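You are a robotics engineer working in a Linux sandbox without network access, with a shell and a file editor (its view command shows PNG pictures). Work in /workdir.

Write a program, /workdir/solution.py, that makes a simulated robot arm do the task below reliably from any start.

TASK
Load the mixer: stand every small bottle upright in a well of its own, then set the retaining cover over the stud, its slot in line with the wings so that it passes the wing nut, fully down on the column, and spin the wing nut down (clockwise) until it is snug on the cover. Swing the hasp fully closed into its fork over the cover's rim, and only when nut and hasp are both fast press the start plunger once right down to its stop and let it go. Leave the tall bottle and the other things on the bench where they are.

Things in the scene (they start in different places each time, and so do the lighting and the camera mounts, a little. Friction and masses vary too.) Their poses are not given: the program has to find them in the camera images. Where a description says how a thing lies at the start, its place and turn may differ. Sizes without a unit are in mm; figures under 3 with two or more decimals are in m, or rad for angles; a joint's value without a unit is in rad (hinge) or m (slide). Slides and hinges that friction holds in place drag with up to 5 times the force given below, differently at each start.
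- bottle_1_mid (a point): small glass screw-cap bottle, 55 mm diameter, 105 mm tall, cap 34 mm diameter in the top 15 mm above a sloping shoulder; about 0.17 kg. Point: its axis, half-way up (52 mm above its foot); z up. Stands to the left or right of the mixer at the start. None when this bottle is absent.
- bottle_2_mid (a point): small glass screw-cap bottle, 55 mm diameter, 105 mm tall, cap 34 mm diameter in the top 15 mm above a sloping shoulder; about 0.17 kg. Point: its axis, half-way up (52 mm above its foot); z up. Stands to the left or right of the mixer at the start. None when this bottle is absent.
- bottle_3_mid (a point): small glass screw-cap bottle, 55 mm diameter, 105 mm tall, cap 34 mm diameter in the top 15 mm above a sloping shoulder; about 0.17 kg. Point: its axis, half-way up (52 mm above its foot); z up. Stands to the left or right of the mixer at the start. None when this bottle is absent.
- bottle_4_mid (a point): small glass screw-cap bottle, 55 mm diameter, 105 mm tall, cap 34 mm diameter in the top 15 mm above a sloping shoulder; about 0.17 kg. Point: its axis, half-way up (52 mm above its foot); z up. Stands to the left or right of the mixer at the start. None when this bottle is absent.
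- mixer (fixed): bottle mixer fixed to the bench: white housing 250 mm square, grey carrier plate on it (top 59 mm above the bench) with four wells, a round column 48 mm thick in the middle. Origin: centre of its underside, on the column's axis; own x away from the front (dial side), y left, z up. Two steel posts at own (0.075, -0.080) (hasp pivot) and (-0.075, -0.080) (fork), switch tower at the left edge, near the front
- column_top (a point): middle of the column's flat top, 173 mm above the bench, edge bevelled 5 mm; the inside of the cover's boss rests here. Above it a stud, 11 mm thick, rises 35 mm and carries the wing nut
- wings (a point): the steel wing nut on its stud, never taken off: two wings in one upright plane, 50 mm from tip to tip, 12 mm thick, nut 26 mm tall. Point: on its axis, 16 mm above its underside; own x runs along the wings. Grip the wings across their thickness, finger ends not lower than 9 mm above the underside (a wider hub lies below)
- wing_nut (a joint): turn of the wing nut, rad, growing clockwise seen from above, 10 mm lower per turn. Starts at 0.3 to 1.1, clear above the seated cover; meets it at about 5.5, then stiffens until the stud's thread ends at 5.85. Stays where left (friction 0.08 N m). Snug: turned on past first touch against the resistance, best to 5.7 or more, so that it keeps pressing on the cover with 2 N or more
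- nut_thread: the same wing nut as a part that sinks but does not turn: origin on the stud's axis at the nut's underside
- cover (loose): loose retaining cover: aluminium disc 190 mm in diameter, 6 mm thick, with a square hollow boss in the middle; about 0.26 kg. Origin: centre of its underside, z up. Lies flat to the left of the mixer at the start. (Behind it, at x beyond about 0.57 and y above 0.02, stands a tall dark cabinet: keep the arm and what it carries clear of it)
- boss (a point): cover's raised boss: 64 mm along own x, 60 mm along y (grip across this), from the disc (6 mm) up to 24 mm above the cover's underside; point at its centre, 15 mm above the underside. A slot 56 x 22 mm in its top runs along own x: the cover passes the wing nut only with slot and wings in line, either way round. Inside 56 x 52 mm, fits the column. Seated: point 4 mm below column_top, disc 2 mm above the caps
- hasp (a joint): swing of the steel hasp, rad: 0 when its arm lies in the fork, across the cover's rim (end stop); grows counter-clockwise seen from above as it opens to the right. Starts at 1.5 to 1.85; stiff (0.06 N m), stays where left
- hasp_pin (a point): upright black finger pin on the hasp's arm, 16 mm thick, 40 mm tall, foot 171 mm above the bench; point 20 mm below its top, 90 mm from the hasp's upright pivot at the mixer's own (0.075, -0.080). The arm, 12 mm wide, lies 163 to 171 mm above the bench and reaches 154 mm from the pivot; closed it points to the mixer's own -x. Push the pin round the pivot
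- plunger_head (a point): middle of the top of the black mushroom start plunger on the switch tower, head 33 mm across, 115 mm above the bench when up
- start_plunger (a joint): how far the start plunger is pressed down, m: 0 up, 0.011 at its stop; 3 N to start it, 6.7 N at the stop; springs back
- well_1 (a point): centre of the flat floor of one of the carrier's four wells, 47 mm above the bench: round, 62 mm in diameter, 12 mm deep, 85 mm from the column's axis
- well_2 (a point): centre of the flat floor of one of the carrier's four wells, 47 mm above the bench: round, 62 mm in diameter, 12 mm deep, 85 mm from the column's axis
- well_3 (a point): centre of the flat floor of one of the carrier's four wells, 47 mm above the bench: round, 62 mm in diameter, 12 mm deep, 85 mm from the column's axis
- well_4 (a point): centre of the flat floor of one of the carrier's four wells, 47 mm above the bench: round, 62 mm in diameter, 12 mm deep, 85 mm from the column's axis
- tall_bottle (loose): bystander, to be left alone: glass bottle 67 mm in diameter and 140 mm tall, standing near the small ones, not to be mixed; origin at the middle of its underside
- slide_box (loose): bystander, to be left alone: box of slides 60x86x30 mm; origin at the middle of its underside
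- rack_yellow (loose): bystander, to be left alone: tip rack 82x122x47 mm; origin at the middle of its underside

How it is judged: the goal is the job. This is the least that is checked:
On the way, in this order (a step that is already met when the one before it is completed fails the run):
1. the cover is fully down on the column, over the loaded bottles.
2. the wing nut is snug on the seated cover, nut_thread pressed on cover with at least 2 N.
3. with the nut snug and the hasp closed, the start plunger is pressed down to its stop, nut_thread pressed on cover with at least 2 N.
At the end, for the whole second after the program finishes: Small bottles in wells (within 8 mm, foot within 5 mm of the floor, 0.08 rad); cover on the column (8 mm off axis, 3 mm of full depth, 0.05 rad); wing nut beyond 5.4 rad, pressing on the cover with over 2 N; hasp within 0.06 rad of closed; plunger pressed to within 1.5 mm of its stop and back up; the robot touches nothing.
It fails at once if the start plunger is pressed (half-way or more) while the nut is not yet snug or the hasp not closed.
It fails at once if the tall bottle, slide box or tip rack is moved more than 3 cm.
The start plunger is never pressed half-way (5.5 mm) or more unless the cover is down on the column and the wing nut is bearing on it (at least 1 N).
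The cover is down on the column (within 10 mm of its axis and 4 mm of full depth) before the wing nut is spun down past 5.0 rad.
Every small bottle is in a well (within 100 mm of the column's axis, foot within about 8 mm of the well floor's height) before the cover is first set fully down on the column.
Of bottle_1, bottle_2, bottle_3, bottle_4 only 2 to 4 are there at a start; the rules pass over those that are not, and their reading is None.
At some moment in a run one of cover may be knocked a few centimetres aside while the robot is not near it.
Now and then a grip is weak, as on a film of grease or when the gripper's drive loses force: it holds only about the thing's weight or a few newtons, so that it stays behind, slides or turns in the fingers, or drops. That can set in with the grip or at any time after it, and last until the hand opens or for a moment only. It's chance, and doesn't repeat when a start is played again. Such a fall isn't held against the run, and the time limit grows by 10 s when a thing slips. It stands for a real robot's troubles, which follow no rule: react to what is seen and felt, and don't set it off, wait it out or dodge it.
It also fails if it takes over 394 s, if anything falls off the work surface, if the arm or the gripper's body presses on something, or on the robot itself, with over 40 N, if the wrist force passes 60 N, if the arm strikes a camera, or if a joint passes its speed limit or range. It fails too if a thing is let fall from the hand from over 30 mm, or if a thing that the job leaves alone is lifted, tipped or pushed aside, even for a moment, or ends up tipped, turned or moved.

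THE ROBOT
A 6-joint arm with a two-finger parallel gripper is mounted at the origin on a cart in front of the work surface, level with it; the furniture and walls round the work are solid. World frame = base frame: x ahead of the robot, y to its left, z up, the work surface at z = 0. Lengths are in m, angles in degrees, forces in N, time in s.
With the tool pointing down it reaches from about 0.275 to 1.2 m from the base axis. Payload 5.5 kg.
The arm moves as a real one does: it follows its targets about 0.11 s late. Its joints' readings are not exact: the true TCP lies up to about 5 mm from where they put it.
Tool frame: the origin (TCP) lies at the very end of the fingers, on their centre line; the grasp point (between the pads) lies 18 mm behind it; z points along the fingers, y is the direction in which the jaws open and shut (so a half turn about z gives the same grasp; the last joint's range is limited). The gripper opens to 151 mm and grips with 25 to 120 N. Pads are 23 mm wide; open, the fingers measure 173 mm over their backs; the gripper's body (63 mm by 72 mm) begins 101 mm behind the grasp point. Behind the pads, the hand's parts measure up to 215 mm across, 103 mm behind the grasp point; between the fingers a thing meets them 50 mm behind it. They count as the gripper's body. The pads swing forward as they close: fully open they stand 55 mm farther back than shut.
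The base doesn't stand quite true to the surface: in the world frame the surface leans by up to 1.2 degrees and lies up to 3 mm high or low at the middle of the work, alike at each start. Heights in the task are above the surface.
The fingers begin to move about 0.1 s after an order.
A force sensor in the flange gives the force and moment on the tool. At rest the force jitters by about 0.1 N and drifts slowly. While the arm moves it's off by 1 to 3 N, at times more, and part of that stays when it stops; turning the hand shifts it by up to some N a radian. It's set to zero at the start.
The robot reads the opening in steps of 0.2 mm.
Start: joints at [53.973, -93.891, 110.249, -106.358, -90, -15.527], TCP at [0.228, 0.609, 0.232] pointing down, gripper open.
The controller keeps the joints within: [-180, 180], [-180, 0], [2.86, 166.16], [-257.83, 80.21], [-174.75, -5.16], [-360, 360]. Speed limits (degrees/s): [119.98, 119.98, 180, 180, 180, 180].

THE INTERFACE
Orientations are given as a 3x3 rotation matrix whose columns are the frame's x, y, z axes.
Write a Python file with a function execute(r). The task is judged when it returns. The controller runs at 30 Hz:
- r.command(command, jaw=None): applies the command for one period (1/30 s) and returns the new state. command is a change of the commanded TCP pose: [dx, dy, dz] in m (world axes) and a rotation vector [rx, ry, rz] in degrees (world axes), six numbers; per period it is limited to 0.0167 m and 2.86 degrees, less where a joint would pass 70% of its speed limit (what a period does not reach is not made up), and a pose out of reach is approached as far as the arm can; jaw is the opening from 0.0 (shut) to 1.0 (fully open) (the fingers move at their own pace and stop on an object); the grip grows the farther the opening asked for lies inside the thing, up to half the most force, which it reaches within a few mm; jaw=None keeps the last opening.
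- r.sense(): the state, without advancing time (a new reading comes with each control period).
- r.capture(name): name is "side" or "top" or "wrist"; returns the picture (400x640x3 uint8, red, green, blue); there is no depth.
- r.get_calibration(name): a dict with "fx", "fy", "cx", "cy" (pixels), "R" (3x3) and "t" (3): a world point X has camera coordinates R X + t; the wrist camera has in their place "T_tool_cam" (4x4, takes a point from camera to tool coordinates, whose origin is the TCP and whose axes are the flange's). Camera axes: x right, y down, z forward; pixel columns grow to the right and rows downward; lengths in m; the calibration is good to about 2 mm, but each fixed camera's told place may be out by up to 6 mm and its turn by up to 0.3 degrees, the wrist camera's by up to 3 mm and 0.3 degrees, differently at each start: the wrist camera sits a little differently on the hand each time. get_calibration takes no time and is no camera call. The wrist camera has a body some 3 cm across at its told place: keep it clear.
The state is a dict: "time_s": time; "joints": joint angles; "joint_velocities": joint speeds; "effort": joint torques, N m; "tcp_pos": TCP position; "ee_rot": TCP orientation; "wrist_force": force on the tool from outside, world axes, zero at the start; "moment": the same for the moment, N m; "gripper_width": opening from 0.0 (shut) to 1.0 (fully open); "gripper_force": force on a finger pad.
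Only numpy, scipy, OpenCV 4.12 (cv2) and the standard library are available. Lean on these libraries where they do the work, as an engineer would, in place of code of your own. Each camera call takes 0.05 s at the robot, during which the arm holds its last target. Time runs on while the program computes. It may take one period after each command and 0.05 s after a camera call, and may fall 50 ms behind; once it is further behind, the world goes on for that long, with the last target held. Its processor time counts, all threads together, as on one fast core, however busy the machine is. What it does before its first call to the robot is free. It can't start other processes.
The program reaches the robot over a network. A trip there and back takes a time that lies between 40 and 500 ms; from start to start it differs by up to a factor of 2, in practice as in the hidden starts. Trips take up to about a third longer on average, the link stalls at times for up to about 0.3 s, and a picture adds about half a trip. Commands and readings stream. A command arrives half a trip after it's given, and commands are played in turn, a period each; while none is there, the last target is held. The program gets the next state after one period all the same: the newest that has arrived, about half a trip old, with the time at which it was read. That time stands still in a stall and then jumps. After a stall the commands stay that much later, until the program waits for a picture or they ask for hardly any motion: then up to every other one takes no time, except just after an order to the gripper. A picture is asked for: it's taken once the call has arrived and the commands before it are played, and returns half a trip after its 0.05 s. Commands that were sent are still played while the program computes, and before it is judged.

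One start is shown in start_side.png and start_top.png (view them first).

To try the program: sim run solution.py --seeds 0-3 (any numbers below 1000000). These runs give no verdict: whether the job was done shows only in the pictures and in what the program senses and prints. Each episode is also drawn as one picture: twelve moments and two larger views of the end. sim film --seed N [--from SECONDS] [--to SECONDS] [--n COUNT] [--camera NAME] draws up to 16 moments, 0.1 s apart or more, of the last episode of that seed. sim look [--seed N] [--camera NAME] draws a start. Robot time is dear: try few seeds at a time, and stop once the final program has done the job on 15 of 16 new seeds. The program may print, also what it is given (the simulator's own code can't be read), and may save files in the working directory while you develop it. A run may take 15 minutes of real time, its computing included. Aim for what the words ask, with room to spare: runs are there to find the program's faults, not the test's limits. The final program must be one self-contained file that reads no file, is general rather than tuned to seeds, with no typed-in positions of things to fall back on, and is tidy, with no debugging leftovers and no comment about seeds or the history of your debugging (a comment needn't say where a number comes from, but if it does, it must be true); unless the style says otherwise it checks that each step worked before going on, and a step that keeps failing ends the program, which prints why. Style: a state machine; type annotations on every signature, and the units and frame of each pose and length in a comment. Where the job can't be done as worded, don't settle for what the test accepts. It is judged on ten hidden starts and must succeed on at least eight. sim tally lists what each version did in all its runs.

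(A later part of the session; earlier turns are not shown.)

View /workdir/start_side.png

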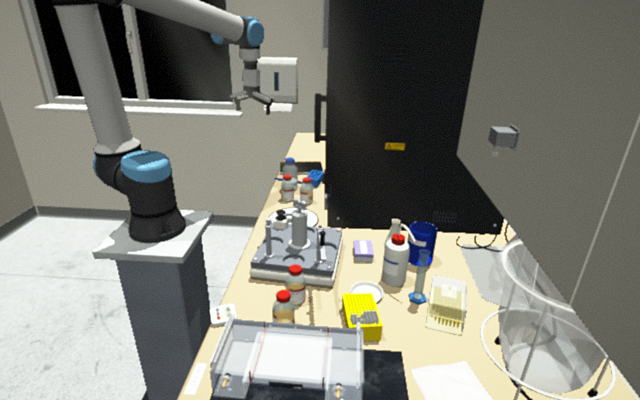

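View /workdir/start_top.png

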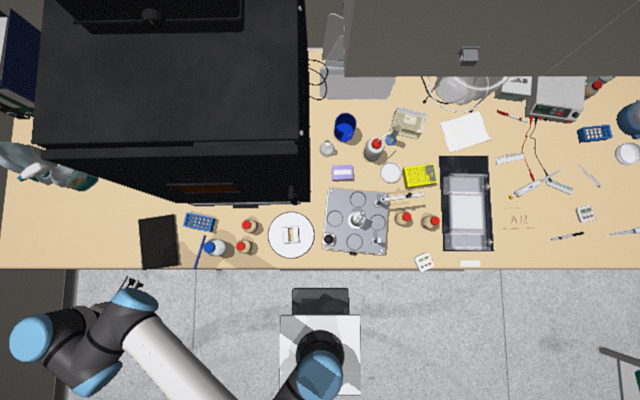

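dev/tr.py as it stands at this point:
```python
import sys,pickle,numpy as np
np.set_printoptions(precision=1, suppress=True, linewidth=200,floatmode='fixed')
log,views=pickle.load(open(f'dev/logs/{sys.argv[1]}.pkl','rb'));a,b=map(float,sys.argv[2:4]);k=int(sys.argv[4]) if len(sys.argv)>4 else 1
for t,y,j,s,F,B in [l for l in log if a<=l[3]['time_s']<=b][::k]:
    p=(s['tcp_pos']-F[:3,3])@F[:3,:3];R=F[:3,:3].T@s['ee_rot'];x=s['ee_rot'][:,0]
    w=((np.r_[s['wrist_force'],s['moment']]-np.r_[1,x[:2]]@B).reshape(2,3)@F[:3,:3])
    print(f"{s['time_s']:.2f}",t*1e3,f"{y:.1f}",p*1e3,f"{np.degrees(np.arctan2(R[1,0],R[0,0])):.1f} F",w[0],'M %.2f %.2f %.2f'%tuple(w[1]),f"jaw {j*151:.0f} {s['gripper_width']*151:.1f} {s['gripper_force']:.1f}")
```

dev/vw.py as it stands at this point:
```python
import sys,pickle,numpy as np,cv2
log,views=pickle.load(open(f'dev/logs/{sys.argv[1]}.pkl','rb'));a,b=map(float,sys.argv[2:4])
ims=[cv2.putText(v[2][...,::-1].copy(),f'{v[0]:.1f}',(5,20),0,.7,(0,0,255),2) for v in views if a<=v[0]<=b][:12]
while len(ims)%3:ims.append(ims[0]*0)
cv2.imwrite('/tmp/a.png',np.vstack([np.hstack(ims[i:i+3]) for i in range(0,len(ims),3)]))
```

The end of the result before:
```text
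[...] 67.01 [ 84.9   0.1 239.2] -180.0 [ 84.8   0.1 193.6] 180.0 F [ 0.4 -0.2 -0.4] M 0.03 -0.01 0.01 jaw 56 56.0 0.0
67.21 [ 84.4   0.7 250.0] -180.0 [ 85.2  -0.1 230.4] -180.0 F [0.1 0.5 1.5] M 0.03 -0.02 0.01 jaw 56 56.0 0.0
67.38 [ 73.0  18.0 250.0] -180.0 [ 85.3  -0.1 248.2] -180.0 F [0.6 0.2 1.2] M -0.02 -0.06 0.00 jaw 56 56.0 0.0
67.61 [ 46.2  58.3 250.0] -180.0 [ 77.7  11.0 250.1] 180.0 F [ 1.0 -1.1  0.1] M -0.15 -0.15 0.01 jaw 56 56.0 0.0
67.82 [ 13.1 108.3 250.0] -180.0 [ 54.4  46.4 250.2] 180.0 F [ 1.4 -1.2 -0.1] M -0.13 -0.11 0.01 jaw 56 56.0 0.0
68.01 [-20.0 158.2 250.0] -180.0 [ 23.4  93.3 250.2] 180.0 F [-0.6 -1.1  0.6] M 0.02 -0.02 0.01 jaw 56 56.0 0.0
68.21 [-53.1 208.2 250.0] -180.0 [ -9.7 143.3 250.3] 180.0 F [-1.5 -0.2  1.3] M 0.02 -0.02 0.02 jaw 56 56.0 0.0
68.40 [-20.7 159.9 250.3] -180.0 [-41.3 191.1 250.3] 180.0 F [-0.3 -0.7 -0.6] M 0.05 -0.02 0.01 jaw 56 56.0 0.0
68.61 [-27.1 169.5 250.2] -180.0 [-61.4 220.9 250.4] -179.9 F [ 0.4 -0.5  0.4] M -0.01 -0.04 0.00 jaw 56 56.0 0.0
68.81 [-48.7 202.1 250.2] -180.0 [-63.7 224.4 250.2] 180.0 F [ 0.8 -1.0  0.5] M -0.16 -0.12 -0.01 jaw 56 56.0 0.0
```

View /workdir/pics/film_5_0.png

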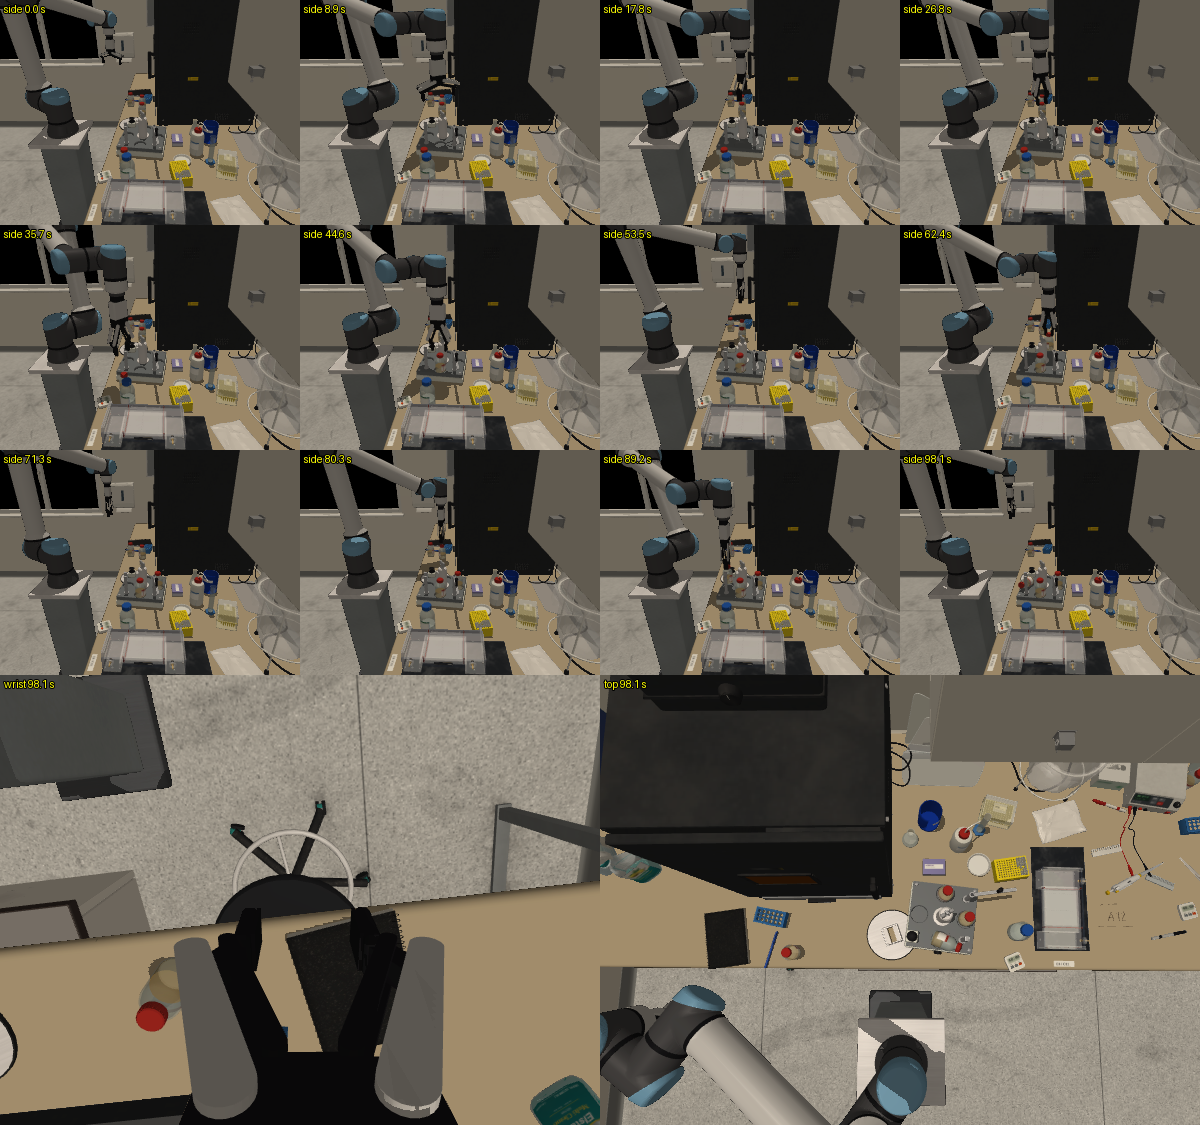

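```bash
cd /workdir; python3 dev/tr.py 0 68.15 68.5 1; python3 dev/tr.py 0 83 92 8; sim film --seed 0 --from 66 --to 70 --n 6 --camera top;  sim film --seed 0 --from 89.5 --to 91.5 --n 8 --camera wrist; python3 dev/vw.py 0 30 90
```

View /tmp/a.png

```text
68.17 [-47.6 199.9 250.0] -180.0 [ -2.8 132.9 250.3] 180.0 F [-0.1 -0.2  0.5] M 0.04 -0.03 0.01 jaw 56 56.0 0.0
68.21 [-53.1 208.2 250.0] -180.0 [ -9.7 143.3 250.3] 180.0 F [-1.5 -0.2  1.3] M 0.02 -0.02 0.02 jaw 56 56.0 0.0
68.24 [-58.6 216.5 250.0] -180.0 [-15.2 151.6 250.2] 180.0 F [-1.2 -1.0 -0.1] M 0.02 -0.03 0.01 jaw 56 56.0 0.0
68.28 [-64.1 224.8 250.0] -180.0 [-20.7 159.9 250.3] 180.0 F [ 11.0 -27.7  -9.0] M -14.59 -4.77 -2.45 jaw 56 55.8 0.0
68.31 [-20.7 159.9 250.3] -180.0 [-25.5 166.0 250.7] 179.9 F [-4.5 18.1 -1.4] M 3.88 0.40 -0.01 jaw 56 56.0 0.0
68.35 [-20.7 159.9 250.3] -180.0 [-32.9 178.1 250.4] 180.0 F [-1.1  0.5 -1.1] M 0.23 0.10 -0.01 jaw 56 56.0 0.0
68.38 [-20.7 159.9 250.3] -180.0 [-37.1 184.7 250.3] 180.0 F [ 0.1 -1.1  0.1] M 0.07 0.00 0.01 jaw 56 56.0 0.0
68.40 [-20.7 159.9 250.3] -180.0 [-41.3 191.1 250.3] 180.0 F [-0.3 -0.7 -0.6] M 0.05 -0.02 0.01 jaw 56 56.0 0.0
68.44 [-20.7 159.9 250.3] -180.0 [-48.3 201.5 250.3] 180.0 F [-0.4 -0.9  0.2] M 0.04 -0.02 0.01 jaw 56 56.0 0.0
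68.47 [-21.2 160.6 250.3] -180.0 [-52.4 207.8 250.3] 180.0 F [-0.3  0.3  1.6] M 0.03 -0.03 0.00 jaw 56 56.0 0.0
83.00 [-97.2 497.3 152.4] -180.0 [-97.5 497.2 117.8] 180.0 F [-0.0 -0.7 -1.8] M 0.04 -0.03 -0.01 jaw 22 28.8 61.2
83.26 [-97.2 497.3 166.2] -180.0 [-97.2 497.4 151.7] -180.0 F [ 0.7  0.1 -1.0] M 0.06 -0.02 -0.01 jaw 22 28.8 61.2
83.53 [-97.2 497.0 166.2] -173.4 [-97.2 497.4 165.8] -179.8 F [-0.0  0.3 -0.9] M 0.07 -0.04 -0.01 jaw 22 28.8 61.2
83.80 [-103.1  465.5  166.2] -158.7 [-97.3 496.3 166.0] -172.8 F [ 1.1  1.8 -1.4] M 0.37 -0.08 0.01 jaw 22 28.8 61.2
84.07 [-116.3  425.3  166.2] -145.0 [-103.6  464.5  166.0] -158.4 F [ 0.2  1.4 -0.8] M 0.06 -0.06 0.00 jaw 22 28.8 61.2
84.34 [-134.3  386.9  166.2] -131.9 [-117.3  423.0  166.1] -144.3 F [-0.9  0.8 -1.9] M 0.05 -0.02 0.01 jaw 22 28.8 61.3
84.59 [-156.8  350.9  166.2] -119.7 [-134.3  387.1  166.1] -132.0 F [ 0.0  1.1 -1.5] M 0.05 -0.06 0.00 jaw 22 28.8 61.3
84.87 [-181.0  316.1  166.2] -107.8 [-157.5  350.0  166.1] -119.4 F [ 0.1  0.6 -0.9] M 0.05 -0.05 0.00 jaw 22 28.8 61.2
85.12 [-184.0  274.1  166.2] -93.5 [-180.2  316.0  166.1] -107.8 F [-1.8  1.3 -0.4] M 0.14 0.18 0.01 jaw 22 28.8 61.2
85.40 [-184.0  231.7  166.2] -79.0 [-184.0  273.0  166.1] -93.1 F [-1.3  1.4 -0.7] M 0.07 -0.02 0.02 jaw 22 28.8 61.2
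85.67 [-184.0  189.2  166.2] -64.6 [-184.0  230.6  166.1] -78.7 F [-0.2  0.7 -2.3] M 0.06 -0.01 0.00 jaw 22 28.8 61.2
85.93 [-184.0  146.8  166.2] -50.1 [-184.0  188.2  166.0] -64.2 F [ 0.1  1.3 -2.7] M 0.08 -0.01 0.01 jaw 22 28.8 61.2
86.20 [-184.0  104.4  166.2] -35.7 [-184.0  145.8  166.0] -49.8 F [ 0.8  0.8 -2.2] M 0.06 -0.01 0.01 jaw 22 28.8 61.2
86.47 [-177.9   63.2  166.2] -21.6 [-184.0  103.4  166.0] -35.3 F [-0.1  1.0 -1.2] M 0.07 -0.02 0.01 jaw 22 28.8 61.2
86.71 [-148.6   32.6  166.2] -11.2 [-178.6   66.3  166.1] -22.7 F [-0.6  0.2 -2.3] M -0.03 0.21 0.01 jaw 22 28.8 61.2
87.00 [-116.3    5.6  166.2] -2.8 [-148.0   32.0  166.1] -11.6 F [-0.2 -0.4 -0.8] M 0.06 0.01 -0.01 jaw 22 28.8 61.2
87.27 [-89.0   0.7 166.2] -0.5 [-115.4    6.4  166.1] -3.1 F [ 0.1  0.7 -1.3] M -0.15 -0.03 0.02 jaw 22 28.8 61.2
87.53 [-85.0   0.0 166.2] -0.0 [-89.3   0.8 166.0] -0.5 F [-0.5  0.2 -1.3] M 0.02 -0.15 -0.00 jaw 22 28.8 61.2
87.79 [-85.0   0.0 166.2] -0.0 [-85.1   0.1 166.0] -0.0 F [-0.3  0.6 -1.7] M 0.06 0.00 0.01 jaw 22 28.8 61.2
88.07 [-85.0   0.0 166.2] -0.0 [-85.1   0.1 166.0] -0.0 F [-0.2  0.6 -1.8] M 0.06 0.01 0.00 jaw 22 28.8 61.2
88.34 [-85.0   0.0 166.2] -0.0 [-85.1   0.1 166.0] -0.0 F [-0.4  0.6 -1.7] M 0.05 0.01 0.00 jaw 22 28.8 61.2
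88.60 [-85.0   0.0 166.2] -0.0 [-85.1   0.1 166.0] -0.0 F [-0.3  0.5 -1.5] M 0.05 0.00 -0.00 jaw 22 28.8 61.2
88.87 [-85.0   0.0 166.2] -0.0 [-85.1   0.1 166.0] -0.0 F [-0.3  0.5 -1.7] M 0.05 -0.00 0.01 jaw 22 28.8 61.2
89.12 [-85.0   0.0 166.2] -0.0 [-85.1   0.1 166.0] 0.0 F [-0.4  0.5 -1.9] M 0.05 -0.00 0.00 jaw 22 28.8 61.2
89.40 [-85.0   0.0 166.2] -0.0 [-85.1   0.1 166.0] -0.0 F [-0.3  0.6 -1.7] M 0.05 -0.00 -0.00 jaw 22 28.8 61.2
89.67 [-85.0   0.0 166.2] -0.0 [-85.1   0.1 166.0] -0.0 F [-0.2  0.6 -1.7] M 0.05 0.00 -0.01 jaw 22 28.8 61.2
89.92 [-85.1   0.1 166.0] -0.0 [-85.1   0.1 166.0] -0.0 F [-0.4  0.6 -1.7] M 0.05 -0.00 -0.00 jaw 56 28.8 61.2
90.20 [-85.1   0.1 166.0] -0.0 [-85.1   0.1 166.0] -0.0 F [-0.6  0.6 -0.4] M 0.07 0.05 0.00 jaw 56 33.9 0.0
90.46 [-85.1   0.1 166.7] -0.0 [-85.0   0.0 166.2] 0.0 F [-0.4  0.6 -0.1] M 0.06 0.02 0.01 jaw 56 56.0 0.0
90.73 [-85.1   0.1 198.3] -0.0 [-85.2   0.1 167.7] -0.0 F [-0.5  0.8 -1.8] M 0.05 0.01 -0.00 jaw 56 56.0 0.0
90.98 [-85.1   0.1 242.8] -0.0 [-85.1   0.1 196.7] -0.0 F [ 0.5 -0.1 -0.9] M 0.05 -0.00 0.00 jaw 56 56.0 0.0
91.27 [-88.1   7.1 250.0] -1.8 [-84.7  -0.2 242.9] 0.0 F [-0.1  0.9  1.5] M 0.08 -0.01 0.01 jaw 56 56.0 0.0
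91.53 [-108.6   55.1  250.0] -13.8 [-88.2   7.7 250.2] -2.0 F [ 0.9 -1.3 -1.1] M -0.14 -0.10 0.02 jaw 56 56.0 0.0
91.80 [-139.8  128.6  250.0] -32.3 [-109.3   57.6  250.2] -14.5 F [ 1.4 -2.8  1.6] M -0.07 -0.06 -0.01 jaw 56 56.0 0.0
picture: /workdir/pics/part_0_0.png
picture: /workdir/pics/part_1_0.png
```

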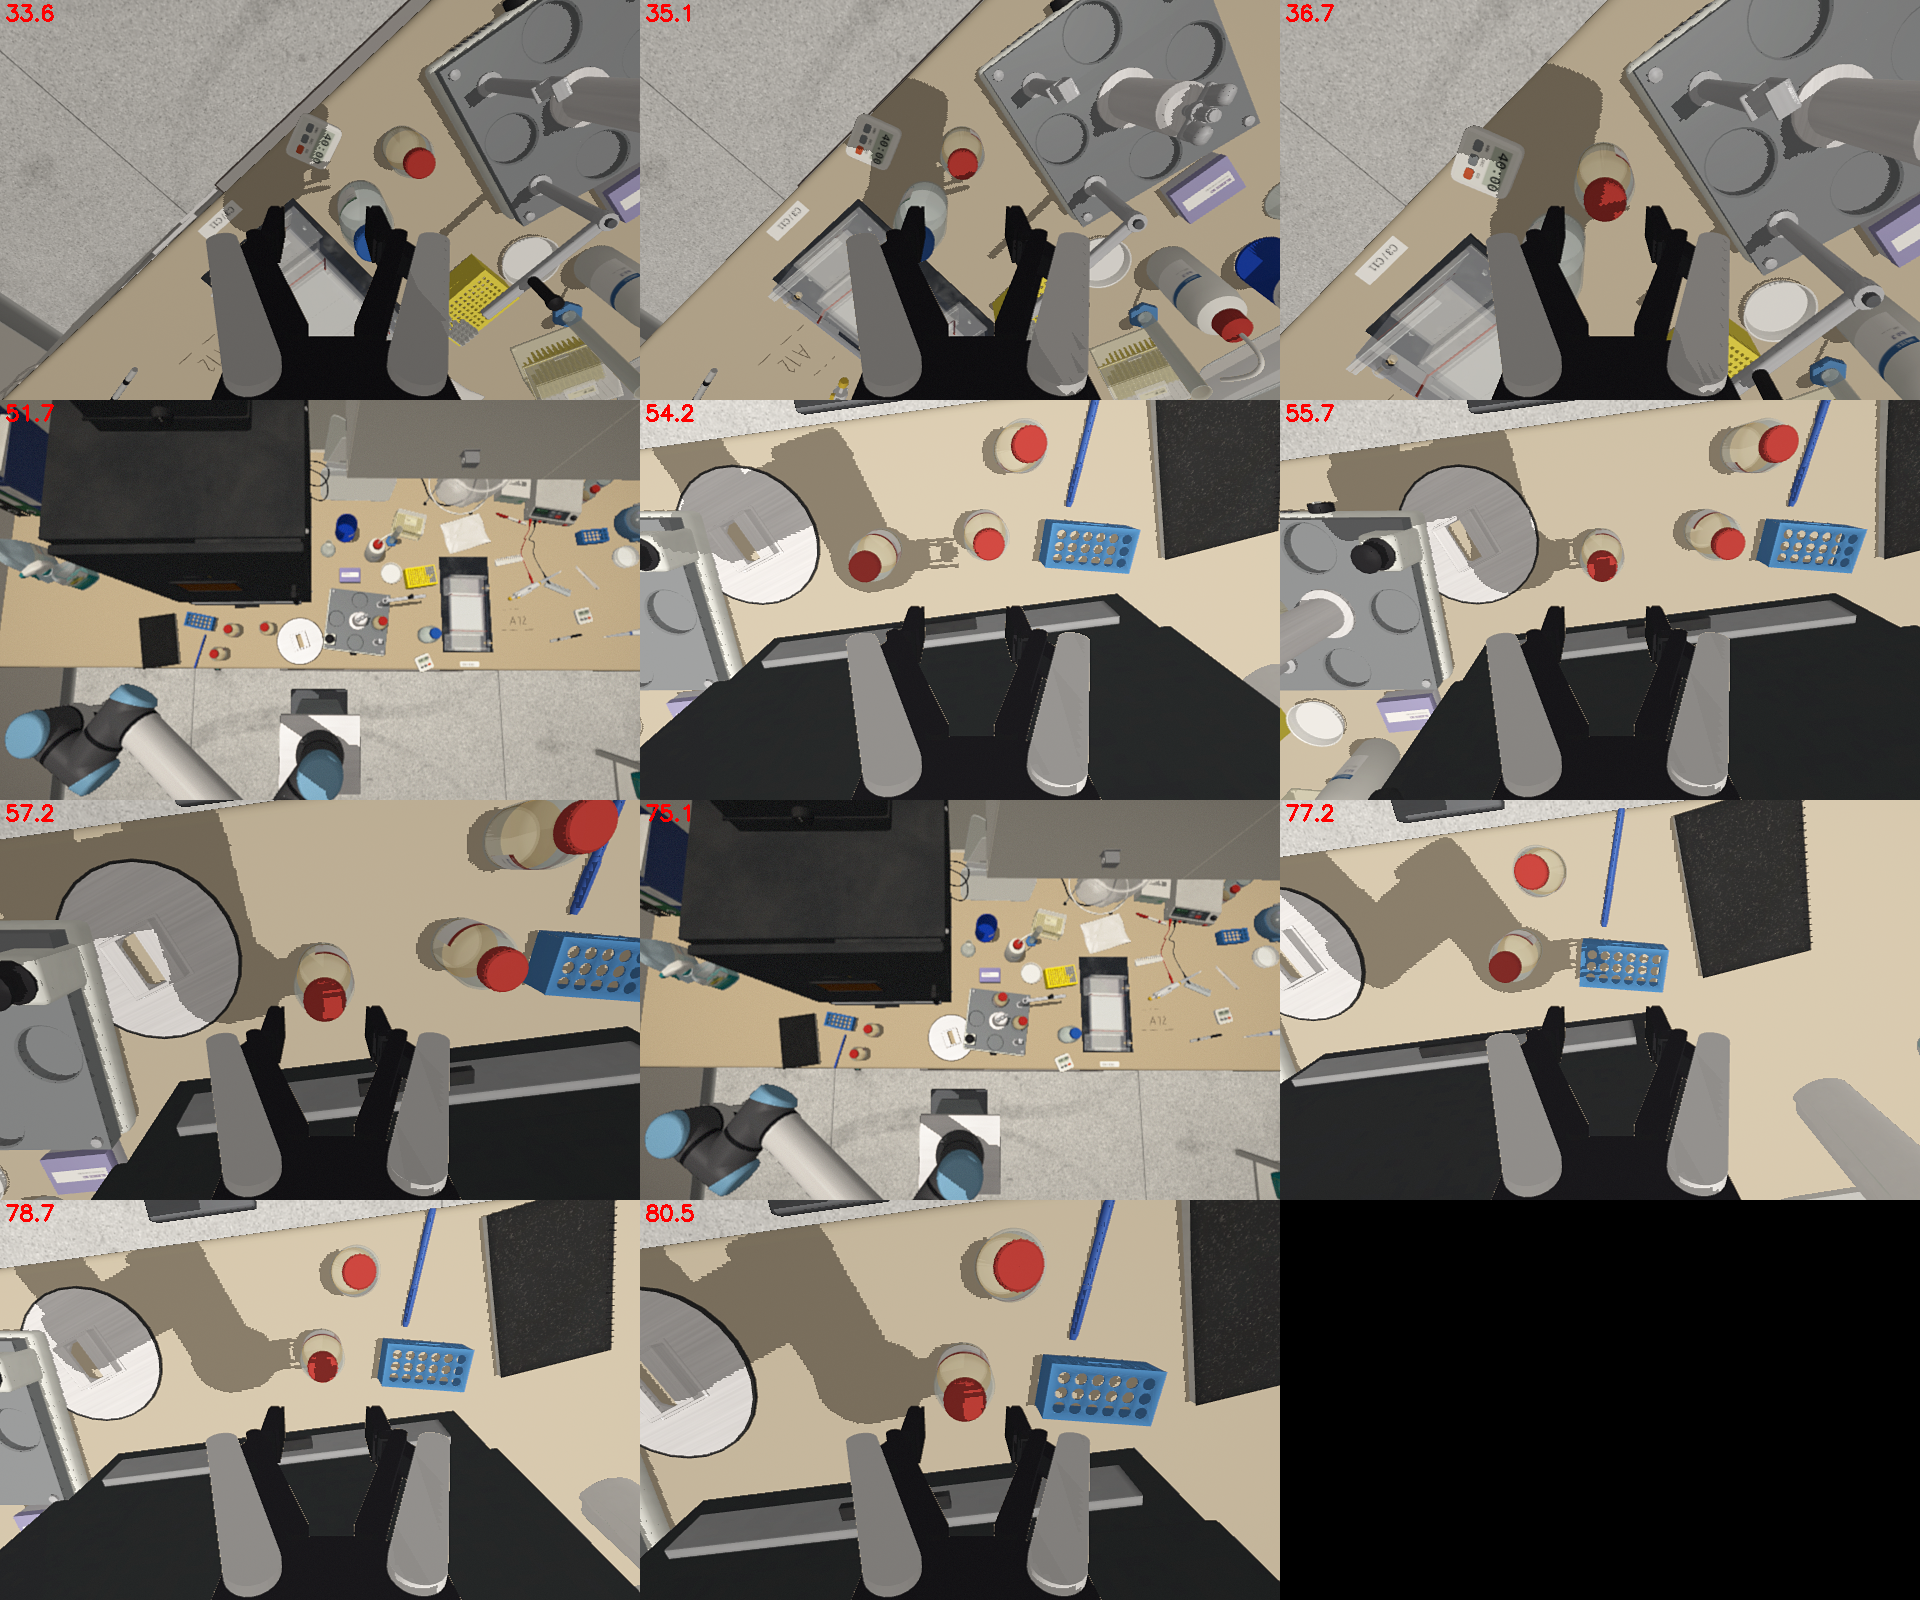

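```bash
cd /workdir; sim film --seed 0 --from 68.0 --to 68.5 --n 6 --camera side
```

View /workdir/pics/part_0_0.png

View /workdir/pics/part_1_0.png

View /workdir/pics/part_2_0.png

```text
picture: /workdir/pics/part_2_0.png
```

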